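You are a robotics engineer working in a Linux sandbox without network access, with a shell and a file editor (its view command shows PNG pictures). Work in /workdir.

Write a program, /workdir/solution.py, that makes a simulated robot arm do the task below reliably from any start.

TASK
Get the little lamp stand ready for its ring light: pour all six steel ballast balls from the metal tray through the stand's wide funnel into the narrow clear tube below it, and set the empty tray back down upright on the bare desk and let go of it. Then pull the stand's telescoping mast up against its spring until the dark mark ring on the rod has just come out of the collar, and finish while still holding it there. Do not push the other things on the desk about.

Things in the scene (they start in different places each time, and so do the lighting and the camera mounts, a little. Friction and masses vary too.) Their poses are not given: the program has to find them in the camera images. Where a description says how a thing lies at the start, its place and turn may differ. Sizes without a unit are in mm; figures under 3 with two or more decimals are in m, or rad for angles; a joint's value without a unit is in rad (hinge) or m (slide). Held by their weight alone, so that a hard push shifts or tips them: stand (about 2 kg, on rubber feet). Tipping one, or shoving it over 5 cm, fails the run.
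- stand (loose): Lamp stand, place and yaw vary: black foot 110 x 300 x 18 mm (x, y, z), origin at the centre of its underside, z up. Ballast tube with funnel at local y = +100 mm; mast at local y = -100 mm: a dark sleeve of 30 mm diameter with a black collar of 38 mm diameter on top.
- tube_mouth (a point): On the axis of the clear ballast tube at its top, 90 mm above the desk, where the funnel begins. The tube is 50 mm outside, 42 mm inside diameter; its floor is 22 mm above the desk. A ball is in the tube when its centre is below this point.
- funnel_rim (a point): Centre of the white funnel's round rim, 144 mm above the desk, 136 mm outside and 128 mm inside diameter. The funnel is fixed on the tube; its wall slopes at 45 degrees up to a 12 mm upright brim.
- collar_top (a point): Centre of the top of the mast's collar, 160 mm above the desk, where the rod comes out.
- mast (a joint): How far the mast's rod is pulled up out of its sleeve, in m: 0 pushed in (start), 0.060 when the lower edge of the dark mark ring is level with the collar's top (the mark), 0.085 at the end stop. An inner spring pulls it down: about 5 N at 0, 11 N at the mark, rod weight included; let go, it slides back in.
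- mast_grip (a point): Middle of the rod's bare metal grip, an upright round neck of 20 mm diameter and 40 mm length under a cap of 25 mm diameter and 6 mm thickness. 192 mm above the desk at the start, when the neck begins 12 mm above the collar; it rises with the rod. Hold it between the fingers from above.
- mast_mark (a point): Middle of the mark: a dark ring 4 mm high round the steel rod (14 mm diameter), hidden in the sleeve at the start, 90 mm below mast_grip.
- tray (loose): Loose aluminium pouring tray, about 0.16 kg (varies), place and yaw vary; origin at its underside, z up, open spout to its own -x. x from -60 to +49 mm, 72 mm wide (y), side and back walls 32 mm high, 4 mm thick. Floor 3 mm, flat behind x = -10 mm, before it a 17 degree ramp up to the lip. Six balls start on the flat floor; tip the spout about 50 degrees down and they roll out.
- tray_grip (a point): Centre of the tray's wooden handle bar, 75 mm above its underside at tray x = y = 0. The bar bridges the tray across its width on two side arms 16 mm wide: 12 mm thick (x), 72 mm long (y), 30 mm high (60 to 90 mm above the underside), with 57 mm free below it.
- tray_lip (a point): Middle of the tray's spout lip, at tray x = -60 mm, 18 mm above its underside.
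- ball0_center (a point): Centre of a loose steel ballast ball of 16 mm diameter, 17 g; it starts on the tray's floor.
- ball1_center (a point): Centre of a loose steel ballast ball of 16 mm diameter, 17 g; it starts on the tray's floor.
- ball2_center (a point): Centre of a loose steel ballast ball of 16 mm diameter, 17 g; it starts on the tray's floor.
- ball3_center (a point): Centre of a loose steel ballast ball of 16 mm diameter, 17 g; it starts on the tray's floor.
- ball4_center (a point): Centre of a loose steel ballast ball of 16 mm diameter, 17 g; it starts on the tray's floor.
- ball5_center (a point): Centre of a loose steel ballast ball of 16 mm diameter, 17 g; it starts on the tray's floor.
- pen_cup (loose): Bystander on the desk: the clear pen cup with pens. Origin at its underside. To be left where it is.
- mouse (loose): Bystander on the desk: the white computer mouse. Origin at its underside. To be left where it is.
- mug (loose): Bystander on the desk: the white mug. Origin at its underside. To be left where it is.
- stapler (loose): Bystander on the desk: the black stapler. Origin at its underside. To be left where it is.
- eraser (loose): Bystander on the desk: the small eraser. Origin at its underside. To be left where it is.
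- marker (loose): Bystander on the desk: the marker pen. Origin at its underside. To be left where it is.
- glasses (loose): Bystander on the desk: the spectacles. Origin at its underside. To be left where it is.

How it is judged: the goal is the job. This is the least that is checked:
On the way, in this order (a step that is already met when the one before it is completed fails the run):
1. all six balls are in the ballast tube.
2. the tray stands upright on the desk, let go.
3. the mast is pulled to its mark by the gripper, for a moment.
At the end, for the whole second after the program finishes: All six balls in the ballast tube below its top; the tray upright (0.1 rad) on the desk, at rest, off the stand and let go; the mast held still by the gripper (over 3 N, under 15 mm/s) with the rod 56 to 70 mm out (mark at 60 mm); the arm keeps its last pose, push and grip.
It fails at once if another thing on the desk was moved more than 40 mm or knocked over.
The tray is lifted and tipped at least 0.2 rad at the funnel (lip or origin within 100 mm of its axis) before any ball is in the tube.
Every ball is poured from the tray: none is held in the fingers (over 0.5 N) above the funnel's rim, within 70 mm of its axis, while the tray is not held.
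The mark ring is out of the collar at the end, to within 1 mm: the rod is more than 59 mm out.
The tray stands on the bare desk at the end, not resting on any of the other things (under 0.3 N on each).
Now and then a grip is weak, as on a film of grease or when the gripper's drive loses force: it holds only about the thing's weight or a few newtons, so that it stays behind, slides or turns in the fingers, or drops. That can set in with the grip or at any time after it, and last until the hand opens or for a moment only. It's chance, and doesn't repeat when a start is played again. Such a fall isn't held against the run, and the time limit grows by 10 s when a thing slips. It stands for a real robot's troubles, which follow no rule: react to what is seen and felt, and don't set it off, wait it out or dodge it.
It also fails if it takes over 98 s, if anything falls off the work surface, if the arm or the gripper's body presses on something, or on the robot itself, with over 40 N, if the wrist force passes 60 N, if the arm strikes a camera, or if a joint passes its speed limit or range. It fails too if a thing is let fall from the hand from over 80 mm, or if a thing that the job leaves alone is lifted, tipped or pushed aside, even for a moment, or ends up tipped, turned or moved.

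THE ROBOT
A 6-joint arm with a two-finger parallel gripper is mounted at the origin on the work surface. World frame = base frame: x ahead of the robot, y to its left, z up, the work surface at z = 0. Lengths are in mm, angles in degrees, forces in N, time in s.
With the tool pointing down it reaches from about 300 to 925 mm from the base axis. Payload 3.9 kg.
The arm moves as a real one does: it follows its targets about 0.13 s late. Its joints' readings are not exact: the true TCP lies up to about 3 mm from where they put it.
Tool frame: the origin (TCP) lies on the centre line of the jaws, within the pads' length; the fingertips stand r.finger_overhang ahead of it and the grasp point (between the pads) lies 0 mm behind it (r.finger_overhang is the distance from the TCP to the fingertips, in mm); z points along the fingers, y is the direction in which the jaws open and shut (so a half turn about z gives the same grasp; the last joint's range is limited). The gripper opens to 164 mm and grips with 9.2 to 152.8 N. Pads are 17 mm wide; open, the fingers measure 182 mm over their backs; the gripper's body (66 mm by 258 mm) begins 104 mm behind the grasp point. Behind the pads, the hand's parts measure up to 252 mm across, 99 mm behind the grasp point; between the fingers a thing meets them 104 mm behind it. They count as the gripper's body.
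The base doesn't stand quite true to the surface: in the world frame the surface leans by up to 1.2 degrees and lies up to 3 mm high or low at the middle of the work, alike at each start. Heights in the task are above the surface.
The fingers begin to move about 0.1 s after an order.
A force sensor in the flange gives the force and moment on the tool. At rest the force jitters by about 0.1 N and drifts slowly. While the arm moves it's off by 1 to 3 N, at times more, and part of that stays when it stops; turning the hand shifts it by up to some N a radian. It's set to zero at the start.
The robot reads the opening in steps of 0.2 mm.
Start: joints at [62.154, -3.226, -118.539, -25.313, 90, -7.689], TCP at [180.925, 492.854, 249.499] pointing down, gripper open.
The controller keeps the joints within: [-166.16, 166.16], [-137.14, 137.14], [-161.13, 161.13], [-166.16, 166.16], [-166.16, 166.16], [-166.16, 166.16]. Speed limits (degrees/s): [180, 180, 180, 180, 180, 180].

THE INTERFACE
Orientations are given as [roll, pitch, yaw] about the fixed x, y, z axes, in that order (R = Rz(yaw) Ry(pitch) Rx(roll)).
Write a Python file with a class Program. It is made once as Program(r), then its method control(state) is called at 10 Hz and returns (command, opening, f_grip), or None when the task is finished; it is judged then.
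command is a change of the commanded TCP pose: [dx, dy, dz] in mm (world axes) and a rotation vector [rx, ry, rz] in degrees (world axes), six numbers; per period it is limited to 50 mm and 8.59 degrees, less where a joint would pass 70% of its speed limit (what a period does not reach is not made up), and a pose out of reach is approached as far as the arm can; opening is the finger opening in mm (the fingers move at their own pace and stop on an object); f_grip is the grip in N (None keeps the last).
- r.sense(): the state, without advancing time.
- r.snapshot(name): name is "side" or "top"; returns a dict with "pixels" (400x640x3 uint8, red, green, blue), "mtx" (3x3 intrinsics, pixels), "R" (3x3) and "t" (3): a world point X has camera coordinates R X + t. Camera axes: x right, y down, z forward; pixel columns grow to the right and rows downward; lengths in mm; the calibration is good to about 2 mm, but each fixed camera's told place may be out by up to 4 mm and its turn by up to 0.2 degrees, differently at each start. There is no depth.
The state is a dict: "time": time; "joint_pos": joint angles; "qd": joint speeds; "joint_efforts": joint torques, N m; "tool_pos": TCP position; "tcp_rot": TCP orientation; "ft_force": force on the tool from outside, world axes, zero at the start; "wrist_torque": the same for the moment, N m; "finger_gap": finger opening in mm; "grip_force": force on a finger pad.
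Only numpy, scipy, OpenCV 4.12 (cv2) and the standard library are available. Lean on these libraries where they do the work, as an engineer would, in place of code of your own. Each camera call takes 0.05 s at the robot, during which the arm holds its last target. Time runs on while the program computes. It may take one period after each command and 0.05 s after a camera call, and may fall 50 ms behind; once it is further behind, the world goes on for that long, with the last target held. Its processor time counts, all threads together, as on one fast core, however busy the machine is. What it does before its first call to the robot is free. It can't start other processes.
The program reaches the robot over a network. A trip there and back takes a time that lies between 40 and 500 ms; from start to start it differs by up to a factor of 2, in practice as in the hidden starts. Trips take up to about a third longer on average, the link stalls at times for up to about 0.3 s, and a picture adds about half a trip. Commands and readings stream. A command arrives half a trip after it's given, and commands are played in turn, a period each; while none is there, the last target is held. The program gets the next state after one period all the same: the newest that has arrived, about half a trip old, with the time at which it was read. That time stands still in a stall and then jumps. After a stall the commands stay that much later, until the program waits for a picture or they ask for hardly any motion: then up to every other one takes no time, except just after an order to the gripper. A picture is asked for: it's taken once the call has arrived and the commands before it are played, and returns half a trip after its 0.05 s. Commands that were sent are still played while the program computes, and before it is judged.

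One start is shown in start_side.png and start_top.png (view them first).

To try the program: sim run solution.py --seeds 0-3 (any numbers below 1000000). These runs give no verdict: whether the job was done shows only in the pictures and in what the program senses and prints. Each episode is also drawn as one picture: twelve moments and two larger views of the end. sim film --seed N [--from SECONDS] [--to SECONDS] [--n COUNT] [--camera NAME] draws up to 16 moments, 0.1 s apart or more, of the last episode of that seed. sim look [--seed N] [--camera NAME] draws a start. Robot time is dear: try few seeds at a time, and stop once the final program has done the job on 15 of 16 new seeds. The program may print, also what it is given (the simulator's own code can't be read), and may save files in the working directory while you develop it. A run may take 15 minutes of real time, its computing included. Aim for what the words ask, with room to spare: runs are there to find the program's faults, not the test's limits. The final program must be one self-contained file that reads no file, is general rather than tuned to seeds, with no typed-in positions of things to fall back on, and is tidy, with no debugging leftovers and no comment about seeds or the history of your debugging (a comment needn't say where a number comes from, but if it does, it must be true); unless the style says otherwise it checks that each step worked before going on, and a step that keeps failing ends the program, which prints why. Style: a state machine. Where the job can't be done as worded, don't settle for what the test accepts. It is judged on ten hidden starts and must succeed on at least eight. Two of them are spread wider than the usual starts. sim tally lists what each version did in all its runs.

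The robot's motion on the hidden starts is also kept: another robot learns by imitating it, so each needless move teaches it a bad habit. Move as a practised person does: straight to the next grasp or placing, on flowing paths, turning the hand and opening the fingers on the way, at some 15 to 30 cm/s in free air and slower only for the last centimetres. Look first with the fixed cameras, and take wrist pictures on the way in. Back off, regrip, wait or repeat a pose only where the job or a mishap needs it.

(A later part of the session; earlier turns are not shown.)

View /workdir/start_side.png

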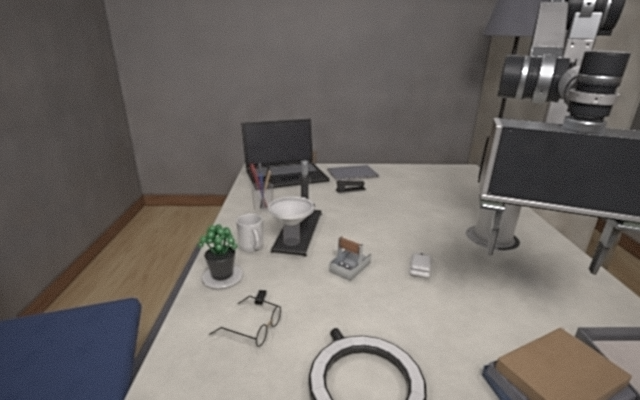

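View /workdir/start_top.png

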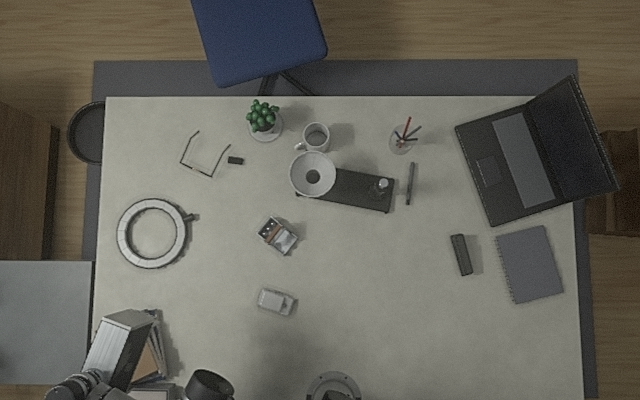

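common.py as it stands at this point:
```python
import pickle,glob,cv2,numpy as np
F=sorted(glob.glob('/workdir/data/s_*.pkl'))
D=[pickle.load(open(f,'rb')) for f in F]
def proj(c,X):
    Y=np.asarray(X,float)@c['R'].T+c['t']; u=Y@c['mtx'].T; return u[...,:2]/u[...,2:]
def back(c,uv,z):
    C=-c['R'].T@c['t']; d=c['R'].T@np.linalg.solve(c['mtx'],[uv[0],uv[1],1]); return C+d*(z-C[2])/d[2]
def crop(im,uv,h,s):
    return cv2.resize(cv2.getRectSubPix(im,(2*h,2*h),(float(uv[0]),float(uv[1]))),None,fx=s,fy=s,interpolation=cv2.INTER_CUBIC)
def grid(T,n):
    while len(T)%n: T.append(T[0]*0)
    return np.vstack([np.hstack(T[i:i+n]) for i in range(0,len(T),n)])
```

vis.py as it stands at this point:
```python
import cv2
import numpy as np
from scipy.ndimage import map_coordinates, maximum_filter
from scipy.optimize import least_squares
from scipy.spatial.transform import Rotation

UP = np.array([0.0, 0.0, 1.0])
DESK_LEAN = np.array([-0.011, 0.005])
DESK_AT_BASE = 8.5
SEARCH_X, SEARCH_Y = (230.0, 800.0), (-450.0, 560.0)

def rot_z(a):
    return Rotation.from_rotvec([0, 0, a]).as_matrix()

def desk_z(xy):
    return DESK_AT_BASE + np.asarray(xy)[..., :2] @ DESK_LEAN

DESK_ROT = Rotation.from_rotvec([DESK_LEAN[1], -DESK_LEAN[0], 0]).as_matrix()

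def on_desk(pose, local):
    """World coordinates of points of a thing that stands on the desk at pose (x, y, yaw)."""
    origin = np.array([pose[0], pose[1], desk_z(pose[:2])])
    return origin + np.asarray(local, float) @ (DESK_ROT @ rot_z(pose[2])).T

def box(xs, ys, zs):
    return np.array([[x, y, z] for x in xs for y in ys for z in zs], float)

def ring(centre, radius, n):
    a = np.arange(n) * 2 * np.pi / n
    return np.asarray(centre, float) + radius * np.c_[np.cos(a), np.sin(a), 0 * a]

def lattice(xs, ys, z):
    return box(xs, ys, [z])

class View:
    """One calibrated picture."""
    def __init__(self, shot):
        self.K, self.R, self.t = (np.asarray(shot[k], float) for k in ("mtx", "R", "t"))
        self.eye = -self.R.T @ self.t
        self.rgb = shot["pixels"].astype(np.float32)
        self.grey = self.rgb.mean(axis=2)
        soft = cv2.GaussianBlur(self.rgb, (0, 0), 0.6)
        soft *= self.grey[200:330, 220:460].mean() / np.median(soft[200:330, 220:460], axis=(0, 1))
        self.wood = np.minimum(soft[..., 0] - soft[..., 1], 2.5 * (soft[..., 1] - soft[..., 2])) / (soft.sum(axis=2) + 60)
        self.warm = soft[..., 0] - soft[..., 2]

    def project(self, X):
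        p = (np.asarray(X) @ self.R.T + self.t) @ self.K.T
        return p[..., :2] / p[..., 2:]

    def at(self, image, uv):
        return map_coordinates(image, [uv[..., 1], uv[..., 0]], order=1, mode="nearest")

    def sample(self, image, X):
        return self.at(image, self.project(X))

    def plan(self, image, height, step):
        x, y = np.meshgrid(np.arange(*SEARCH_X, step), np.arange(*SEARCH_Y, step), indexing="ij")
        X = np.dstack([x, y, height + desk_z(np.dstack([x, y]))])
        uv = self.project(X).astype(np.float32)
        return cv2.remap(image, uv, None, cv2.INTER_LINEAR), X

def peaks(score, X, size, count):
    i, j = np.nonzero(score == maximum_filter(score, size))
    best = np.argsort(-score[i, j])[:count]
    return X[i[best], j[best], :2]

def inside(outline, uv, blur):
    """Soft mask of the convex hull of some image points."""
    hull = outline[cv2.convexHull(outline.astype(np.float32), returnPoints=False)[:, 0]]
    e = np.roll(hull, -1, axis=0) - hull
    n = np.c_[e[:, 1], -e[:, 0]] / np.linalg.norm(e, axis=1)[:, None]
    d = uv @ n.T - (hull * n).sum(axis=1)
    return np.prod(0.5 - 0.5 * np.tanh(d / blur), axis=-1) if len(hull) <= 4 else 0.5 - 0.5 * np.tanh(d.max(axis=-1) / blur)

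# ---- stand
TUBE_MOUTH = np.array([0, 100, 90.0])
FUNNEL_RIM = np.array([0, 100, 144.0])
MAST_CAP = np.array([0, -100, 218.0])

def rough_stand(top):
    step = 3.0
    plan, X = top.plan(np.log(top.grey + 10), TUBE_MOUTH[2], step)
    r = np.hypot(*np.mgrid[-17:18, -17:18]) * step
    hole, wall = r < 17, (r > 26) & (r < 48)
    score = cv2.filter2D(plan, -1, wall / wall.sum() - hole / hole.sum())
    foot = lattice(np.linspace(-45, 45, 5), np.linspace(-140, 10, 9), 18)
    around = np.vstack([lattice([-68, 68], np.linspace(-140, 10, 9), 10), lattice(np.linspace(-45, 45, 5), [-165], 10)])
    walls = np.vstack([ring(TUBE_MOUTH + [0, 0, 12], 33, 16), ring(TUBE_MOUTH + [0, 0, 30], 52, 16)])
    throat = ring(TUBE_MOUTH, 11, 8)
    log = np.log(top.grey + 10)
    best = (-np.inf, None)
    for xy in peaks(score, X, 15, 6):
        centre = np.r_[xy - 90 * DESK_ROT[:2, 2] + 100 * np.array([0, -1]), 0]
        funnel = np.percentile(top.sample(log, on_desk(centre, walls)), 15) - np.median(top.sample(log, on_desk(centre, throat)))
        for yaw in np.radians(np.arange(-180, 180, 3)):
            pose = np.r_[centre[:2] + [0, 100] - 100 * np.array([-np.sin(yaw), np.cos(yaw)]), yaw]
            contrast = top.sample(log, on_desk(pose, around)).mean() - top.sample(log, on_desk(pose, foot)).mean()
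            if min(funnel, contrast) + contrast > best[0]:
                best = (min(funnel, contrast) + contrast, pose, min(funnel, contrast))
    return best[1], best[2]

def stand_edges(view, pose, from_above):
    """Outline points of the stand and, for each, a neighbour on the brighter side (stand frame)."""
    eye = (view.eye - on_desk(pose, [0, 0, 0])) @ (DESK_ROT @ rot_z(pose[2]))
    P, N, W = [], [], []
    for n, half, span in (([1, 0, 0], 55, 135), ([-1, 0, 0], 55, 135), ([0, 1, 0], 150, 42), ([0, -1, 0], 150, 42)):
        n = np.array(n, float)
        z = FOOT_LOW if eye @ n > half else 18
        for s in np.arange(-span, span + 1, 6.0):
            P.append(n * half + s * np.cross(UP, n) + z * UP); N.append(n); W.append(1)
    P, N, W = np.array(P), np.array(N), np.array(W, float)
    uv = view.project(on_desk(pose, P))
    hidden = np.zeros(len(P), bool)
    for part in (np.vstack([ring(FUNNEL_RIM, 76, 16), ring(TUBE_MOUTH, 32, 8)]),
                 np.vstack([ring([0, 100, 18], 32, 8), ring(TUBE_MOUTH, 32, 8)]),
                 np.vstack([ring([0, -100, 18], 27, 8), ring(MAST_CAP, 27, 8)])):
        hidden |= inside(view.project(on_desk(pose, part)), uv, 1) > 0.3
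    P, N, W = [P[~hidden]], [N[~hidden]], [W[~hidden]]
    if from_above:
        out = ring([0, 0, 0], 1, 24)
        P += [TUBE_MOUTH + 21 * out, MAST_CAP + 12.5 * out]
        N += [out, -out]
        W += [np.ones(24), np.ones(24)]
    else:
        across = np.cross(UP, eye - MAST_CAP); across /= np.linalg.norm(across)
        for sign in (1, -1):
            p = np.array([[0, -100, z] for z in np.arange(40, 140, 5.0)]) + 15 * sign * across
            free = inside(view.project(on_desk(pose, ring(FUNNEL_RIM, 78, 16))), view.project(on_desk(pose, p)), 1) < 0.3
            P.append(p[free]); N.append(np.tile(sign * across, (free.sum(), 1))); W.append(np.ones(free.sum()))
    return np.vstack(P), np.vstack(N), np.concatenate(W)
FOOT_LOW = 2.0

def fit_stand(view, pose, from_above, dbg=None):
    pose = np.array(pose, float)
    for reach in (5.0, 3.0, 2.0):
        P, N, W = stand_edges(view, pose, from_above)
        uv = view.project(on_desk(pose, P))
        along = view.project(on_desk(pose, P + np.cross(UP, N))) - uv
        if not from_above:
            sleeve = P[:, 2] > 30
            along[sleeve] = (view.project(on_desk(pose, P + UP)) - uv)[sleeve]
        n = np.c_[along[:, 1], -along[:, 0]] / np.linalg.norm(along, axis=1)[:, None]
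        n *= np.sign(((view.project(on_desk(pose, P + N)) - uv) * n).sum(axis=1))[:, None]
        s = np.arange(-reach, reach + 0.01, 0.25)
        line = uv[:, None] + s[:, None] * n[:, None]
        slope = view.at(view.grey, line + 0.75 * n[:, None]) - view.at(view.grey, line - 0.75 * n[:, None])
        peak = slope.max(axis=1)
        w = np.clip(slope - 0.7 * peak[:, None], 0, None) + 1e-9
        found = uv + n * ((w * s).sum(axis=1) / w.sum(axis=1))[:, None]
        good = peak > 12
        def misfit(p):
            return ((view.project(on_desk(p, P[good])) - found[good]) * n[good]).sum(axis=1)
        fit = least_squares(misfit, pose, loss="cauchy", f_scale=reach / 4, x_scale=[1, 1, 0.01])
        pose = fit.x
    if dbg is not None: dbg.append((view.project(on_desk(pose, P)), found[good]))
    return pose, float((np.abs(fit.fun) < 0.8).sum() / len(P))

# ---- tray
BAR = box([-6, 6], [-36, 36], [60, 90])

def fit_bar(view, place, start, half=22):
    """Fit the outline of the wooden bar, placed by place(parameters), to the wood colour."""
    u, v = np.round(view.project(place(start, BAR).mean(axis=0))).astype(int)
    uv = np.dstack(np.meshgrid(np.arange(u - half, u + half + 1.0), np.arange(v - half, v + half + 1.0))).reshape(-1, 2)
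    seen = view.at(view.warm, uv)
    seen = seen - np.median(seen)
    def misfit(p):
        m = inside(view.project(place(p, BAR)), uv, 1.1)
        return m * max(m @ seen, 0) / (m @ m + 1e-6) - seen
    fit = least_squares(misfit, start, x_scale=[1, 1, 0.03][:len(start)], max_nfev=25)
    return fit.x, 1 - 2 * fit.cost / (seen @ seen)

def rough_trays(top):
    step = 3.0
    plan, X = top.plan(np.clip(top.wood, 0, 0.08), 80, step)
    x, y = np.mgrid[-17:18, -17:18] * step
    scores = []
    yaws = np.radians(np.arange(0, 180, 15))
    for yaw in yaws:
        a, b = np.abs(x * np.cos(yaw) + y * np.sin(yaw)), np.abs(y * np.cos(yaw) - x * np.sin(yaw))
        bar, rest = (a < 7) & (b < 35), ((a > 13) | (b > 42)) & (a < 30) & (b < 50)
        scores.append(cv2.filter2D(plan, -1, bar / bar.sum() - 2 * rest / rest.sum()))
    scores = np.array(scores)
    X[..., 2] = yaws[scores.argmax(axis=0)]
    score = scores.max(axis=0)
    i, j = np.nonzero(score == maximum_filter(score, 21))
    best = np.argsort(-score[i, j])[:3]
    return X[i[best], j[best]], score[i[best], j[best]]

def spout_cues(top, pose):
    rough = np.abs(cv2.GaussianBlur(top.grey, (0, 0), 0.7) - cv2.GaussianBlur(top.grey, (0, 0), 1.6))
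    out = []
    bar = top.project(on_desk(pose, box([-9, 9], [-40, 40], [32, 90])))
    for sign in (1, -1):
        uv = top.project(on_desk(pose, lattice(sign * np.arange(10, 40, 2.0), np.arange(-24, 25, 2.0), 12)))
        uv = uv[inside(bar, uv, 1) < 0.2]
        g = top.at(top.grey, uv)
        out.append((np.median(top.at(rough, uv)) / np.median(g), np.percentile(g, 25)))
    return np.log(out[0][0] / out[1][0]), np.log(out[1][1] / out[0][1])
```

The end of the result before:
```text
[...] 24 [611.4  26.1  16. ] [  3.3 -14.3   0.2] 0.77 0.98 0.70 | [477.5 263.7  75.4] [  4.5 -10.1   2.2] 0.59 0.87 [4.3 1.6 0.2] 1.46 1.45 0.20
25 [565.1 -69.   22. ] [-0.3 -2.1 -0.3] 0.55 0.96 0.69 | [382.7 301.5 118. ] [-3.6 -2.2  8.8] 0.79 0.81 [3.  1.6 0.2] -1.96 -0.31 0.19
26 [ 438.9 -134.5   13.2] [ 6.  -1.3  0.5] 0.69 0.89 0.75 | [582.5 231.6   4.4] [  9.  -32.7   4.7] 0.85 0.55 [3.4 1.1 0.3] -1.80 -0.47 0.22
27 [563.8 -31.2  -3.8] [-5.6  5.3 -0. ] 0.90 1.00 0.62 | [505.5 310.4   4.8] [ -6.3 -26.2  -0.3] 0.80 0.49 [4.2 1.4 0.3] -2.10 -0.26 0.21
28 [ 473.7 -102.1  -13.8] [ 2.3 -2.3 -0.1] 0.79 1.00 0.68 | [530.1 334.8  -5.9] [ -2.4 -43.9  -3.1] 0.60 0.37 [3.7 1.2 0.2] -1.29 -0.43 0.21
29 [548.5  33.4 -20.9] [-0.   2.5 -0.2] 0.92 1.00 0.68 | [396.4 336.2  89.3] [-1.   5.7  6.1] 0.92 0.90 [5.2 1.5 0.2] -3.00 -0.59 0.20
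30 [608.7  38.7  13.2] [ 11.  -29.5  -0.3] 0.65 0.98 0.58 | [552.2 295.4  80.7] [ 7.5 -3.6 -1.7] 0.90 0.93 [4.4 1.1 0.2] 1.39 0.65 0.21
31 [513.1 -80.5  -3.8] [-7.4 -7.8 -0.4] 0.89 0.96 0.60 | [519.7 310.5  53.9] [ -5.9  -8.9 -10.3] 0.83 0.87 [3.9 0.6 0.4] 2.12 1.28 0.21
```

```bash
cd /workdir; cat > p1.py <<'E'
"""Pour the ballast balls into the lamp stand, put the tray back and pull the mast to its mark.

Lengths are in mm, angles in rad, forces in N. A thing's pose on the desk is (x, y, yaw).
A hand pose is (x, y, z, yaw, tilt): the tool points down, turned by yaw and then leant by tilt
about its own x axis, which is the axis of the tray's handle while the tray is held.
"""
import cv2
import numpy as np
from scipy.ndimage import map_coordinates, maximum_filter, uniform_filter1d
from scipy.optimize import least_squares
from scipy.spatial.transform import Rotation

PERIOD = 0.1
UP = np.array([0.0, 0.0, 1.0])

# The desk's plane in the base frame, measured by touching it with the fingertips.
DESK_AT_BASE = 8.5
DESK_LEAN = np.array([-0.011, 0.005])
DESK_ROT = Rotation.from_rotvec([DESK_LEAN[1], -DESK_LEAN[0], 0]).as_matrix()
SEARCH_X, SEARCH_Y = (200.0, 820.0), (-480.0, 600.0)

# The arm's links, fitted to its joint and TCP readings.
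SHOULDER, UPPER_ARM, FOREARM, SIDE_OFFSET, WRIST, TOOL = 273.52, 422.98, 355.59, 70.23, 222.65, 294.29
FLANGE_AXES = np.array([[0, -1, 0], [0, 0, -1], [1, 0, 0]])
JOINT_ROOM = np.radians([158, 125, 153, 120, 158, 160])

# The stand, in its own frame.
TUBE_MOUTH = np.array([0, 100, 90.0])
FUNNEL_RIM = np.array([0, 100, 144.0])
FUNNEL_RADIUS = 68.0
MAST_GRIP = np.array([0, -100, 192.0])
MAST_CAP = np.array([0, -100, 218.0])
MAST_PULL = 64.0

# The tray, in its own frame.
TRAY_GRASP = np.array([0, 0, 70.0])
TRAY_LIP = np.array([-60, 0, 18.0])

# Pouring: the tilt, and the lip's distance short of the funnel's axis and height over its rim.
POUR_STEPS = ((0, 18, 36), (20, 16, 20), (38, 14, 10), (58, 12, 6))

FREE_SPEED, CARRY_SPEED, NEAR_SPEED = 290.0, 230.0, 90.0
TURN_SPEED, POUR_SPEED, JOINT_SPEED = np.radians([78, 32, 105])
TRAY_OPENING, MAST_OPENING = 46.0, 56.0
FIRM_GRIP, LIGHT_GRIP = 45.0, 12.0
FORCE_LIMIT = 28.0
TRIES = 4


class Failure(Exception):
    """A step that cannot be done; ends the program."""


# ---------------------------------------------------------------- geometry

def rot(axis, angle):
    return Rotation.from_euler(axis, angle).as_matrix()


def heading(angle):
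    return np.array([np.cos(angle), np.sin(angle), 0.0])


def wrap(angle):
    return (angle + np.pi) % (2 * np.pi) - np.pi


def box(xs, ys, zs):
    return np.array([[x, y, z] for x in xs for y in ys for z in zs], float)


def ring(centre, radius, count):
    a = np.arange(count) * 2 * np.pi / count
    return np.asarray(centre, float) + radius * np.c_[np.cos(a), np.sin(a), 0 * a]


def desk_z(xy):
    return DESK_AT_BASE + np.asarray(xy)[..., :2] @ DESK_LEAN


def desk_axes(yaw):
    return DESK_ROT @ np.c_[heading(yaw), heading(yaw + np.pi / 2), UP]


def on_desk(pose, local):
    """World coordinates of points of a thing that stands on the desk."""
    return np.r_[pose[:2], desk_z(pose[:2])] + np.asarray(local, float) @ desk_axes(pose[2]).T


def hand_axes(pose):
    return DESK_ROT @ rot("xz", np.asarray(pose)[..., [4, 3]] + [np.pi, 0])


def raised(pose, height):
    return pose + np.r_[DESK_ROT[:, 2] * height, 0, 0]


def joints(poses):
    """Joint angles for hand poses, elbow up; NaN out of reach. The last joint is not wrapped."""
    poses = np.atleast_2d(poses)
    R = hand_axes(poses)
    w = poses[:, :3] - TOOL * R[:, :, 2]
    with np.errstate(invalid="ignore"):
        out = np.sqrt(w[:, 0] ** 2 + w[:, 1] ** 2 - SIDE_OFFSET ** 2)
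        q1 = np.arctan2(w[:, 1], w[:, 0]) - np.arctan2(SIDE_OFFSET, out)
        local = rot("z", -np.nan_to_num(q1)) @ R
        q5 = np.arccos(-local[:, 1, 2])
        pitch = np.arctan2(-local[:, 2, 2], local[:, 0, 2])
        a, b = out - WRIST * np.sin(pitch), w[:, 2] - SHOULDER - WRIST * np.cos(pitch)
        bend = np.arccos((a * a + b * b - UPPER_ARM ** 2 - FOREARM ** 2) / (2 * UPPER_ARM * FOREARM))
    q2 = np.arctan2(a, b) - np.arctan2(FOREARM * np.sin(bend), UPPER_ARM + FOREARM * np.cos(bend))
    spin = FLANGE_AXES.T @ rot("yz", np.c_[-pitch, -q5]) @ local
    level = q1 - poses[:, 3]
    q6 = level + wrap(np.arctan2(spin[:, 1, 0], spin[:, 0, 0]) - level)
    return np.c_[q1, q2, -bend, pitch - q2 - bend, q5, q6]


def reachable(poses):
    return bool(np.all(np.abs(joints(poses)) < JOINT_ROOM))


def trajectory(start, legs):
    """Poses, one per period, through legs of (pose, speed[, turning speed]), corners rounded."""
    poses, times = [np.asarray(start, float)], [0.0]
    for pose, speed, *turning in legs:
        part = np.linspace(poses[-1], pose, 9)
        step = part[1] - part[0]
        least = max(np.linalg.norm(step[:3]) / speed, np.hypot(*step[3:]) / (turning or [TURN_SPEED])[0], 1e-4)
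        for_joints = np.abs(np.diff(joints(part), axis=0)).max(axis=1) / JOINT_SPEED
        times += list(times[-1] + np.cumsum(np.fmax(for_joints, least)))
        poses += list(part[1:])
    fine = 10
    t = np.arange(-30, np.ceil(times[-1] / PERIOD) * fine + 31) * PERIOD / fine
    path = np.column_stack([np.interp(t, times, column) for column in np.transpose(poses)])
    for window in (35, 19):
        path = uniform_filter1d(path, window, axis=0, mode="nearest")
    return path[fine::fine]


HAND_BODY = box([-33, 0, 33], np.linspace(-129, 129, 13), np.linspace(-240, -99, 6))
TRAY_BODY = box(np.linspace(-60, 49, 9), np.linspace(-36, 36, 5), [0, 16, 32]) - TRAY_GRASP


def cylinder_gap(points, top, radius):
    """Least distance of some points from an upright cylinder."""
    beside = np.linalg.norm(points[..., :2] - top[:2], axis=-1) - radius
    above = points[..., 2] - top[2]
    outside = np.hypot(np.maximum(beside, 0), np.maximum(above, 0))
    return (outside + np.minimum(np.maximum(beside, above), 0)).min()


def swept(poses, tool_points):
    poses = np.atleast_2d(poses)
    return poses[:, None, :3] + tool_points @ hand_axes(poses).transpose(0, 2, 1)

E
cat > p2.py <<'E'

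# ---------------------------------------------------------------- vision

class View:
    """One calibrated picture."""

    def __init__(self, shot):
        self.K, self.R, self.t = (np.asarray(shot[key], float) for key in ("mtx", "R", "t"))
        self.eye = -self.R.T @ self.t
        rgb = shot["pixels"].astype(np.float32)
        self.grey = rgb.mean(axis=2)
        desk = np.median(self.sample_rgb(rgb, box(range(300, 800, 20), range(-300, 500, 20), [0])), axis=0)
        red, green, blue = cv2.split(cv2.GaussianBlur(rgb, (0, 0), 0.6) * np.float32(desk.mean() / desk))
        self.warmth = np.where(rgb.max(axis=2) < 235, red - blue, 0)
        self.wood = np.minimum(red - green, 2.5 * (green - blue)) / (red + green + blue + 60)

    def project(self, points):
        p = (np.asarray(points) @ self.R.T + self.t) @ self.K.T
        return p[..., :2] / p[..., 2:]

    @staticmethod
    def at(image, uv):
        return map_coordinates(image, [uv[..., 1], uv[..., 0]], order=1, mode="nearest")

    def sample(self, image, points):
        return self.at(image, self.project(points))

    def sample_rgb(self, rgb, points):
        return np.column_stack([self.sample(rgb[..., k], points) for k in range(3)])

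    def plan(self, image, height, step):
        """The image redrawn on a level grid above the desk, and that grid's x and y."""
        xy = np.dstack(np.meshgrid(np.arange(*SEARCH_X, step), np.arange(*SEARCH_Y, step), indexing="ij"))
        uv = self.project(np.dstack([xy, height + desk_z(xy)]))
        return cv2.remap(image, uv.astype(np.float32), None, cv2.INTER_LINEAR), xy


def peaks(score, count):
    i, j = np.nonzero(score == maximum_filter(score, 17))
    best = np.argsort(-score[i, j])[:count]
    return list(zip(i[best], j[best]))


def covered(outline, uv, blur=1.0):
    """Soft mask, at the image points uv, of the convex hull of an outline."""
    hull = outline[cv2.convexHull(outline.astype(np.float32), returnPoints=False)[:, 0]]
    edge = np.roll(hull, -1, axis=0) - hull
    normal = np.c_[edge[:, 1], -edge[:, 0]] / np.linalg.norm(edge, axis=1)[:, None]
    return 0.5 - 0.5 * np.tanh((uv @ normal.T - (hull * normal).sum(axis=1)).max(axis=-1) / blur)


def window(centre, half_width, half_height):
    u, v = np.round(centre)
    return np.dstack(np.meshgrid(u + np.arange(-half_width, half_width + 1),
                                 v + np.arange(-half_height, half_height + 1)))


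def rough_stand(top):
    """Search for the funnel's dark throat with the black foot running out from under it."""
    step = 3.0
    log = np.log(top.grey + 10)
    plan, grid = top.plan(log, TUBE_MOUTH[2], step)
    r = np.hypot(*np.mgrid[-17:18, -17:18]) * step
    hole, wall = r < 17, (r > 26) & (r < 48)
    score = cv2.filter2D(plan, -1, wall / wall.sum() - hole / hole.sum())
    across, along = np.linspace(-45, 45, 5), np.linspace(-240, -90, 9)
    foot = box(across, along, [18])
    around = np.vstack([box([-68, 68], along, [10]), box(across, [-265], [10])])
    walls = np.vstack([ring([0, 0, 102], 33, 16), ring([0, 0, 120], 52, 16)])
    yaws = np.radians(np.arange(-180, 180, 3))
    turned = rot("z", yaws).transpose(0, 2, 1)
    found = []
    for cell in peaks(score, 6):
        axis = np.r_[grid[cell], 0]
        funnel = (np.percentile(top.sample(log, on_desk(axis, walls)), 15)
                  - np.median(top.sample(log, on_desk(axis, ring([0, 0, 90], 11, 8)))))
        contrast = (top.sample(log, on_desk(axis, around @ turned)).mean(axis=1)
                    - top.sample(log, on_desk(axis, foot @ turned)).mean(axis=1))
        yaw = yaws[contrast.argmax()]
        origin = grid[cell] - TUBE_MOUTH[1] * heading(yaw + np.pi / 2)[:2]
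        found.append((min(funnel, contrast.max()) + contrast.max(), np.r_[origin, yaw]))
    return max(found, key=lambda item: item[0])[1]


def stand_edges(view, pose):
    """Visible edge points of the stand, their directions, and directions to their bright side."""
    eye = (view.eye - on_desk(pose, [0, 0, 0])) @ desk_axes(pose[2])
    funnel = np.vstack([ring(FUNNEL_RIM, 77, 16), ring(TUBE_MOUTH, 32, 8)])
    tube = np.vstack([ring([0, 100, 18], 32, 8), ring(TUBE_MOUTH, 32, 8)])
    mast = np.vstack([ring([0, -100, 18], 27, 8), ring(MAST_CAP, 27, 8)])
    edges = []

    def add(points, along, bright, hidden_by=()):
        uv = view.project(on_desk(pose, points))
        seen = np.ones(len(points), bool)
        for part in hidden_by:
            seen &= covered(view.project(on_desk(pose, part)), uv) < 0.3
        edges.append(np.stack(np.broadcast_arrays(points, along, bright))[:, seen])

    for out, half, span in zip(ring([0, 0, 0], 1, 4), (55, 150, 55, 150), (135, 42, 135, 42)):
        along = np.cross(UP, out)
        middle = out * half + UP * (3 if eye @ out > half else 18)
        add(middle + np.outer(np.arange(-span, span + 1, 6), along), along, out, (funnel, tube, mast))
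    if eye[2] > np.linalg.norm(eye[:2]):
        out = ring([0, 0, 0], 1, 24)
        add(TUBE_MOUTH + 21 * out, np.cross(UP, out), out)
        add(MAST_CAP + 12.5 * out, np.cross(UP, out), -out)
    else:
        across = np.cross(UP, eye - MAST_CAP)
        for out in np.outer([1, -1], across / np.linalg.norm(across)):
            add(box([0], [-100], range(40, 140, 5)) + 15 * out, UP, out, (funnel,))
    return np.concatenate(edges, axis=1)


def fit_stand(view, pose):
    """Fit the stand's edges; returns its pose and the share of edge points that agree."""
    for reach in (5.0, 3.0, 2.0):
        points, along, bright = stand_edges(view, pose)
        uv, ahead, aside = (view.project(on_desk(pose, points + d)) for d in (0, along, bright))
        normal = (ahead - uv)[:, ::-1] * [1, -1]
        normal *= (np.sign(((aside - uv) * normal).sum(axis=1)) / np.linalg.norm(normal, axis=1))[:, None]
        offsets = np.arange(-reach, reach + 0.01, 0.25)
        outer, inner = (view.at(view.grey, uv[:, None] + (offsets[:, None] + d) * normal[:, None])
                        for d in (0.75, -0.75))
        slope = outer - inner
        weight = np.maximum(slope - 0.7 * slope.max(axis=1, keepdims=True), 1e-9)
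        found = uv + normal * (weight @ offsets / weight.sum(axis=1))[:, None]
        sharp = slope.max(axis=1) > 12
        fit = least_squares(lambda p: ((view.project(on_desk(p, points)) - found) * normal).sum(axis=1) * sharp,
                            pose, loss="cauchy", f_scale=reach / 4, x_scale=[1, 1, 0.01])
        pose = fit.x
    return pose, np.mean(sharp & (np.abs(fit.fun) < 0.8))


def find_stand(top, side):
    """The stand's pose and the shift that makes the top camera agree with both; or None."""
    pose, agreement = fit_stand(top, rough_stand(top))
    if agreement < 0.55:
        return None
    from_side, agreement = fit_stand(side, pose)
    shift = np.zeros(3)
    if agreement > 0.4 and np.all(np.abs(from_side - pose) < [14, 20, 0.06]):
        shift = (from_side - pose) * [0.5, 0.15, 0]
    return pose + shift, shift


HANDLE = box([-6, 6], [-36, 36], [60, 90])


def fit_handle(top, pose):
    uv = window(top.project(on_desk(pose, TRAY_GRASP)), 20, 20).reshape(-1, 2)
    seen = top.at(top.warmth, uv)
    seen = np.maximum(seen - np.median(seen), -4)

    def misfit(p):
        mask = covered(top.project(on_desk(p, HANDLE)), uv, 1.1)
        return mask * max(mask @ seen, 0) / (mask @ mask + 1e-6) - seen

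    fit = least_squares(misfit, pose, x_scale=[1, 1, 0.03], max_nfev=25)
    return fit.x, 1 - 2 * fit.cost / (seen @ seen)


def floor_look(top, pose, sign):
    """Graininess and brightness (as logarithms) of the tray's floor on one side of the handle."""
    grain = np.abs(cv2.GaussianBlur(top.grey, (0, 0), 0.7) - cv2.GaussianBlur(top.grey, (0, 0), 1.6))
    uv = top.project(on_desk(pose, box(sign * np.arange(10, 40, 2), np.arange(-24, 25, 2), [12])))
    uv = uv[covered(top.project(on_desk(pose, box([-9, 9], [-40, 40], [32, 90]))), uv) < 0.2]
    grey = top.at(top.grey, uv) + 1
    return np.log([np.median(top.at(grain, uv)) / np.median(grey) + 1e-4, np.percentile(grey, 25)])


def find_tray(top, side):
    """The pose of the upright tray, from its wooden handle; or None."""
    step = 3.0
    plan, grid = top.plan(np.clip(top.wood, 0, 0.08), 80, step)
    x, y = np.mgrid[-17:18, -17:18] * step
    yaws = np.radians(np.arange(0, 180, 15))
    scores = []
    for yaw in yaws:
        a, b = np.abs(x * np.cos(yaw) + y * np.sin(yaw)), np.abs(y * np.cos(yaw) - x * np.sin(yaw))
        bar, beside = (a < 7) & (b < 35), ((a > 13) | (b > 42)) & (a < 30) & (b < 50)
        scores.append(cv2.filter2D(plan, -1, bar / bar.sum() - 2 * beside / beside.sum()))
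    best, turn = np.max(scores, axis=0), np.argmax(scores, axis=0)
    for cell in peaks(best, 3):
        if best[cell] < 0.01:
            break
        pose, quality = fit_handle(top, np.r_[grid[cell], yaws[turn[cell]]])
        in_side = side.sample(side.wood, on_desk(pose, box([-6, 6], range(-30, 31, 6), range(66, 91, 4))))
        if quality > 0.35 and np.percentile(in_side, 75) > 0.015:
            grain, brightness = floor_look(top, pose, 1) - floor_look(top, pose, -1)
            balls_behind = grain > brightness
            return pose + [0, 0, 0 if balls_behind else np.pi]
    return None

E
cat > p3.py <<'E'

# ---------------------------------------------------------------- planning

class Pour:
    """How the tray is grasped, which way it is tipped, and the way there and back."""

    def __init__(self, hand, tray, stand):
        self.rim, self.cap = on_desk(stand, FUNNEL_RIM), on_desk(stand, MAST_CAP)
        outward = np.arctan2(self.rim[1], self.rim[0])
        options = []
        for half_turns in range(-4, 4):
            yaw = tray[2] + np.pi / 2 + half_turns * np.pi
            grasp = np.r_[on_desk(tray, TRAY_GRASP), yaw, 0]
            if not reachable(grasp):
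                continue
            for turn in np.radians(np.arange(-180, 181, 10)):
                # The hand leans the way the spout points: never out over the tall things at the far edge.
                if np.cos(tray[2] + np.pi + turn - outward) < 0.3:
                    options.append((0.5 * abs(yaw - hand[3]) + abs(turn), grasp, turn))
        for _, self.grasp, turn in sorted(options, key=lambda option: option[0]):
            self.to_tool = hand_axes(self.grasp).T @ desk_axes(tray[2])
            self.tips = np.array([self.tipped(self.grasp[3] + turn, *step) for step in POUR_STEPS])
            if self.safe(self.tips) and self.find_route():
                return
        raise Failure("there is no safe way to tip the tray over the funnel")

    def tipped(self, yaw, degrees, short, height):
        lean = np.sign(-self.to_tool[1, 0])
        spout = heading(yaw - lean * np.pi / 2)
        pose = np.r_[0, 0, 0, yaw, lean * np.radians(degrees)]
        pose[:3] = self.rim - short * spout + height * UP - hand_axes(pose) @ self.to_tool @ (TRAY_LIP - TRAY_GRASP)
        return pose

    def tray_points(self, poses):
        return swept(poses, TRAY_BODY @ self.to_tool.T)

    def safe(self, poses):
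        moving = np.concatenate([swept(poses, HAND_BODY), self.tray_points(poses)], axis=1)
        return reachable(poses) and cylinder_gap(moving, self.cap, 19) > 28

    def find_route(self):
        """The roundest way from the desk to the funnel that keeps clear of the stand."""
        over = self.tips[0]
        room = cylinder_gap(self.tray_points(self.grasp), self.rim, FUNNEL_RADIUS)
        away = np.r_[self.grasp[:2] - self.rim[:2], 0, 0, 0]
        aside = max(16 - room, 0) * away / np.linalg.norm(away)
        climb = over[2] - self.grasp[2]
        for upright, share in ((60, 0.6), (60, 0.4), (80, 0.25), (110, 0.12), (climb, 0), (climb + 20, 0)):
            top = self.grasp + aside + share * (over - self.grasp)
            top[2] = self.grasp[2] + max(climb, upright)
            self.route = [raised(self.grasp, upright) + aside, top, over]
            path = trajectory(self.grasp, [(pose, CARRY_SPEED) for pose in self.route])
            if self.safe(path) and cylinder_gap(self.tray_points(path), self.rim, FUNNEL_RADIUS) > min(13, room - 1):
                return True
        return False


# ---------------------------------------------------------------- the state machine

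class Program:
    """Each state is a generator: it yields one command per period and returns the next state."""

    def __init__(self, r):
        self.robot = r
        self.state = r.sense()
        self.axes = self.measured_axes()
        self.pose = np.r_[self.state["tool_pos"], np.radians(self.state["tcp_rot"][2]), 0]
        self.opening, self.grip = self.state["finger_gap"], FIRM_GRIP
        self.tries = {}
        self.machine = self.run(self.survey)

    def control(self, state):
        self.state = state
        return next(self.machine, None)

    def run(self, step):
        try:
            while step is not None:
                name = step.__name__
                self.tries[name] = self.tries.get(name, 0) + 1
                if self.tries[name] > TRIES:
                    raise Failure(f"the step {name} keeps failing")
                print(f"{self.state['time']:5.1f} s  {name}")
                step = yield from step()
            print("Done: balls poured, tray put back, mast held at its mark.")
        except Failure as reason:
            print(f"Stopped: {reason}.")

    # ---- sensing and moving

    def measured_axes(self):
        return Rotation.from_euler("xyz", self.state["tcp_rot"], degrees=True).as_matrix()

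    def look(self, camera):
        return View(self.robot.snapshot(camera))

    def holds(self, width):
        return abs(self.state["finger_gap"] - width) < 3.5

    def command(self, pose):
        axes = hand_axes(pose)
        turn = Rotation.from_matrix(axes @ self.axes.T).as_rotvec(degrees=True)
        move = np.r_[pose[:3] - self.pose[:3], turn]
        self.pose, self.axes = np.array(pose), axes
        return move, self.opening, self.grip

    def follow(self, legs, keep=None):
        """Move through the legs; stops and returns False if keep() ceases to be true."""
        path = trajectory(self.pose, legs)
        if not reachable(path):
            raise Failure("a move leaves the arm's reach")
        for pose in path:
            if abs(self.state["ft_force"][2]) > FORCE_LIMIT:
                raise Failure("the hand has run into something")
            if keep and not keep():
                return False
            yield self.command(pose)
        return True

    def hold(self, seconds, until=None):
        for _ in range(round(seconds / PERIOD)):
            if until and until():
                return True
            yield self.command(self.pose)
        return until is None

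    def arrived(self):
        return np.linalg.norm(self.state["tool_pos"] - self.pose[:3]) < 1.5

    def close_on(self, width):
        """Shut the fingers; True if they stop on something of that width."""
        self.opening = 0.0
        yield from self.hold(2.5, lambda: self.state["finger_gap"] < width - 4
                             or (self.holds(width) and self.state["grip_force"] > 0.5 * self.grip))
        return self.holds(width)

    # ---- states

    def survey(self):
        self.top, self.side = self.look("top"), self.look("side")
        stand, tray = find_stand(self.top, self.side), find_tray(self.top, self.side)
        if stand is None or tray is None:
            yield self.command(self.pose)
            return self.survey
        self.stand, self.shift = stand
        self.tray = tray + self.shift
        return self.take_tray

    def take_tray(self):
        self.plan = Pour(self.pose, self.tray, self.stand)
        grasp = self.plan.grasp
        self.opening, self.grip = TRAY_OPENING, FIRM_GRIP
        approach = raised(grasp + 0.15 * np.r_[self.pose[:2] - grasp[:2], 0, 0, 0], 110)
        yield from self.follow([(approach, FREE_SPEED), (raised(grasp, 60), FREE_SPEED),
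                                (raised(grasp, 25), 200), (grasp, NEAR_SPEED)])
        if not (yield from self.close_on(12)):
            raise Failure("missed")
        return self.pour

    def pour(self):
        plan = self.plan
        legs = [(raised(plan.grasp, 15), NEAR_SPEED)] + [(pose, CARRY_SPEED) for pose in plan.route]
        legs += [(plan.tips[1], CARRY_SPEED, 1.5 * POUR_SPEED)] + [(pose, CARRY_SPEED, POUR_SPEED) for pose in plan.tips[2:]]
        if not (yield from self.follow(legs, lambda: self.holds(12))):
            raise Failure("lost")
        yield from self.hold(0.7)
        self.look("top"), self.look("side")
        return self.put_back

    def put_back(self):
        plan = self.plan
        legs = [(pose, FREE_SPEED) for pose in [*plan.tips[-2:0:-1], *plan.route[::-1]]]
        legs += [(raised(plan.grasp, 22), 200), (raised(plan.grasp, 3), NEAR_SPEED), (raised(plan.grasp, -1), 25)]
        def keep():
            if self.pose[2] < plan.grasp[2] + 25:
                self.grip = LIGHT_GRIP
            return self.holds(12)
        if not (yield from self.follow(legs, keep)):
            raise Failure("lost")
        yield from self.hold(1.5, self.arrived)
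        self.opening = MAST_OPENING
        yield from self.hold(2, lambda: self.state["finger_gap"] > 20)
        return self.reach_mast

    def reach_mast(self):
        grip = on_desk(self.stand, MAST_GRIP)
        sight = grip - self.side.eye
        yaws = np.arctan2(sight[1], sight[0]) + np.pi * np.arange(-2, 4)
        self.mast = min((pose for pose in (np.r_[grip, yaw, 0] for yaw in yaws) if reachable(pose)),
                        key=lambda pose: abs(pose[3] - self.pose[3]))
        clear, over = raised(self.pose, 60), raised(self.mast, 62)
        crest = clear + 0.35 * (over - clear)
        crest[2] = over[2]
        yield from self.follow([(clear, 200), (crest, FREE_SPEED), (over, FREE_SPEED), (self.mast, 130)])
        yield from self.hold(1.5, self.arrived)
        self.look("top"), self.look("side")
        return self.pull_mast

    def pull_mast(self):
        yield from self.close_on(25)
        yield from self.hold(0.5)
        self.look("side")
        yield from self.follow([(raised(self.mast, MAST_PULL), 70)])
        yield from self.hold(1.0)
        self.look("side")
        return None
E
cat > devtail.py <<'E'

import pickle as _pk, os as _os
_Base=Program
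class _Rob:
    def __init__(s,r,o): s.r=r;s.o=o
    def sense(s): return s.r.sense()
    def snapshot(s,n):
        x=s.r.snapshot(n); s.o._pics.append((n,len(s.o._log),s.o.pose.copy(),x)); return x
class Program(_Base):
    def __init__(s,r):
        s._log=[];s._pics=[];s._id='%s_%d'%(TAG,_os.getpid());print('ID',s._id)
        super().__init__(_Rob(r,s))
    def control(s,st):
        c=super().control(st); s._log.append((st,s.pose.copy(),s.opening,s.grip))
        if c is None or len(s._log)%60==0:
            _pk.dump(dict(log=s._log,pics=s._pics,**{k:getattr(s,k,None) for k in('stand','tray','mast','shift')}),open('/workdir/logs/%s.pkl'%s._id,'wb'))
        return c
E
mkdir -p logs; cat > mk.sh <<'E'
cat p1.py p2.py p3.py > solution.py
(cat solution.py; echo "TAG='$1'"; cat devtail.py) > dev.py
E
sh mk.sh a
cat > t2.py <<'E'
from common import *
from solution import *
import time
np.set_printoptions(precision=1,suppress=True,linewidth=200)
log,_=pickle.load(open('exp1.pkl','rb'))
st=log[90][0]; print(st['joint_pos'],np.degrees(joints(np.r_[st['tool_pos'],0,-.9])))
g=np.array([1,1,57.3])
for k,d in enumerate(D):
    t0=time.time()
    top,side=View(d['top'][0]),View(d['side'][0])
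    s,sh=find_stand(top,side); t=find_tray(top,side); t1=time.time()
    if t is None: print(k,'NONE'); continue
    h=np.r_[180,492,249,1.219,0]
    P=Pour(h,t,s)
    print(k,s*g,sh[:2],t*g,'%.2f'%fit_handle(top,t)[1],np.degrees([P.grasp[3],P.tips[0][3]-P.grasp[3],wrap(t[2]+np.pi+P.tips[0][3]-P.grasp[3])]),P.route[0][2].round(),np.degrees(joints(P.tips[-1]))[0].round(),'%.2f %.2f'%(t1-t0,time.time()-t1))
E
python3 t2.py
```

```text
[ 33.4   7.7 -95.8  21.3  49.1  46.7] [[ 33.2   7.8 -95.4  21.5  49.5  46. ]]
0 [593.  -60.1  -2.6] [ 0.2 -1. ] [367.7 337.8  87. ] 0.90 [  -3.  -30. -123.] 136.0 [ -28.   16. -138.  -71.  148.    9.] 0.30 0.02
1 [481.7 -46.7 -26.6] [-0.9  0.2] [479.8 239.9  42. ] 0.86 [-48.  50. -88.] 154.0 [ -28.   12. -105.   13.  137.  -48.] 0.27 0.04
2 [501.3  19.7   9.5] [-0.7  0.9] [520.5 320.4  20. ] 0.87 [110. -60. 140.] 154.0 [  33.   26. -152. -112.   36.  -30.] 0.24 0.02
3 [587.8   2.9 -10. ] [0.2 0.1] [388.6 323.8 199.5] 0.75 [109.5 -90.  -70.5] 136.0 [-17.  29. -78.  27. 133. -54.] 0.22 0.01
4 [534.8   5.4  13.2] [1.9 0.7] [469.6 357.4 210.2] 0.86 [-59.8  60.   90.2] 155.0 [ 28.  17. -99.  10.  42.  44.] 0.24 0.02
5 [629.2   3.7   9.4] [-1.6  0. ] [578.4 337.   89. ] 0.84 [  -1.  -20. -111.] 134.0 [ -22.   15. -129.  -53.  148.   -1.] 0.23 0.02
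6 [526.7   4.2  11.5] [-0.7  0.3] [589.7 236.  329.2] 0.85 [ 59.2 -10.  139.2] 183.0 [  30.   29. -150. -116.   37.  -33.] 0.24 0.01
7 [ 620.7 -195.4   -0.6] [2.  0.1] [601.5 218.8 301.2] 0.76 [ 31.1   0.  121.1] 133.0 [   5.   37. -132. -113.   41.  -42.] 0.22 0.01
8 [ 495.1 -115.8    7.9] [-1.8 -0.9] [452.7 253.8 321.7] 0.74 [ 51.7 -30.  111.7] 155.0 [  19.    7. -145.  -65.   33.   -4.] 0.24 0.02
9 [ 447.1 -181.    16.6] [-0.5  1.5] [599.1 214.8 334.6] 0.78 [ 64.5 -50.  104.5] 133.0 [  13.   -0. -153.  -64.   32.   -3.] 0.23 0.01
10 [ 590.5 -139.7  -17.8] [0.7 1.2] [411.  269.1 101. ] 0.82 [ 11.   0. -79.] 135.0 [-29.  33. -70.  33. 131. -58.] 0.17 0.01
11 [ 538.  -138.2  -42.9] [ 4.  -0.4] [542.5 326.8 202. ] 0.87 [-68.  50.  72.] 134.0 [  8.  27. -85.  14.  41.  43.] 0.16 0.01
12 [480.  -63.4   2. ] [ 0.5 -0.7] [488.  324.8  25.4] 0.87 [ -64.6   30.  -124.6] 135.0 [ -37.   -9. -151.  -48.  148.   -5.] 0.18 0.01
13 [537.7 -70.6 -34.6] [-1.6 -0.5] [428.6 378.3 310.2] 0.84 [ 40.2   0.  130.2] 136.0 [  16.   34. -138. -114.   40.  -39.] 0.22 0.01
14 [ 529.3 -195.2   -4.7] [ 2.5 -0.5] [382.7 352.2 159.5] 0.80 [  69.5 -100.  -120.5] 136.0 [ -45.    4. -125.  -17.  145.  -25.] 0.24 0.01
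15 [ 576.7 -132.9  -27.4] [-0.5  0.1] [454.  237.2 199.7] 0.88 [ 109.7 -100.   -80.3] 135.0 [-29.  32. -72.  32. 131. -57.] 0.23 0.01
16 [ 422.6 -157.    -5.5] [ 2.1 -0.7] [517.7 311.5 195.3] 0.87 [-74.8  50.   65.2] 134.0 [  10.   10. -105.   18.   46.   52.] 0.20 0.02
17 [544.9 -97.8  -4.6] [ 3.2 -1.7] [479.4 293.5  11. ] 0.75 [101. -70. 121.] 135.0 [  18.   24. -141.  -94.   35.  -23.] 0.24 0.03
18 [514.8  22.6   3.1] [-0.7  0.7] [583.2 286.5  74.6] 0.75 [ -15.4  -10.  -115.4] 154.0 [ -24.    3. -149.  -63.  148.    2.] 0.22 0.02
19 [ 558.2 -105.8  -16.3] [ 2.2 -1.1] [379.4 343.7   6.2] 0.68 [ 96.2 -60.  126.2] 136.0 [  15.   32. -139. -110.   38.  -36.] 0.23 0.02
20 [ 616.  -102.1    0.9] [1.5 0. ] [451.9 169.3  15.7] 0.76 [ 105.7   30.  -134.3] 134.0 [ -31.   25. -141.  -96.  145. -156.] 0.25 0.02
21 [514.3 -17.5   0.4] [-2.3 -0.1] [563.5 234.4 210.4] 0.87 [-59.6  60.   90.4] 235.0 [  26.   15. -103.    7.   41.   42.] 0.24 0.02
22 [539.8 -22.3   4.2] [-0.5  0.1] [430.9 297.4  58.2] 0.69 [ -31.8    0.  -121.8] 135.0 [ -28.    8. -149.  -71.  148.    7.] 0.23 0.02
23 [ 532.5 -144.   -40.1] [0.6 0.1] [549.2 337.3  92.2] 0.74 [  2.2   0.  -87.8] 134.0 [-33.  26. -83.  25. 134. -53.] 0.23 0.01
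24 [613.   24.2  15.9] [ 1.6 -1.9] [477.5 263.7  75.4] 0.84 [ -14.7    0.  -104.7] 155.0 [ -21.   11. -127.  -38.  148.  -11.] 0.24 0.02
25 [564.9 -69.1  22. ] [-0.1 -0.1] [382.7 301.5 297.9] 0.81 [ 27.9   0.  117.9] 136.0 [  22.   16. -141.  -75.   33.  -11.] 0.21 0.01
26 [ 442.  -134.5   13.2] [3.1 0.1] [582.5 231.6 184.4] 0.86 [  94.4 -110.  -105.6] 133.0 [ -47.   -5. -122.   13.  136.  -49.] 0.22 0.01
27 [561.  -30.2  -3.9] [-2.7  1. ] [505.5 310.4 184.9] 0.82 [  94.8 -130.  -125.2] 134.0 [ -27.   17. -146.  -85.  147.   16.] 0.22 0.02
28 [ 475.  -102.2  -13.7] [ 1.2 -0.1] [530.1 334.8 174.1] 0.74 [ 84.1 -70.  -75.9] 134.0 [-30.  18. -92.  29. 127. -62.] 0.22 0.01
29 [548.5  34.  -20.9] [0.  0.6] [396.4 336.2 269.3] 0.92 [-0.7  0.  89.3] 136.0 [ 27.  26. -86.  15.  42.  44.] 0.23 0.01
30 [608.7  38.7  13.2] [0. 0.] [552.2 295.4  80.7] 0.90 [  -9.3  -10.  -109.3] 235.0 [ -19.   13. -134.  -56.  148.    0.] 0.25 0.02
31 [509.4 -81.5  -3.8] [-3.7 -0.9] [519.7 310.5  53.9] 0.86 [ -36.1    0.  -126.1] 134.0 [ -36.    1. -148.  -59.  148.   -0.] 0.22 0.01
```

```bash
cd /workdir; sim run dev.py --seeds 0-1
```

```text
seed 0: ran (21.86 s, 0.07 s of it while the program computed)
  peaks (forces smoothed over 0.04 s; joint_speed as a share of its limit): {'wrist_N': 11.92, 'joint_speed': 0.53}
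  printed:
    ID a_9347
      0.0 s  survey
      0.0 s  take_tray
      3.8 s  pour
      8.1 s  put_back
     13.1 s  reach_mast
     16.1 s  pull_mast
    Done: balls poured, tray put back, mast held at its mark.
seed 1: ran (22.52 s, 0.09 s of it while the program computed)
  peaks (forces smoothed over 0.04 s; joint_speed as a share of its limit): {'wrist_N': 12.03, 'joint_speed': 0.44}
  printed:
    ID a_9345
      0.0 s  survey
      0.0 s  take_tray
      3.1 s  pour
      8.1 s  put_back
     13.5 s  reach_mast
     17.0 s  pull_mast
    Done: balls poured, tray put back, mast held at its mark.
seed 0 drawn, picture: /workdir/pics/film_36_0.png
seed 1 drawn, picture: /workdir/pics/film_36_1.png
2 run
```

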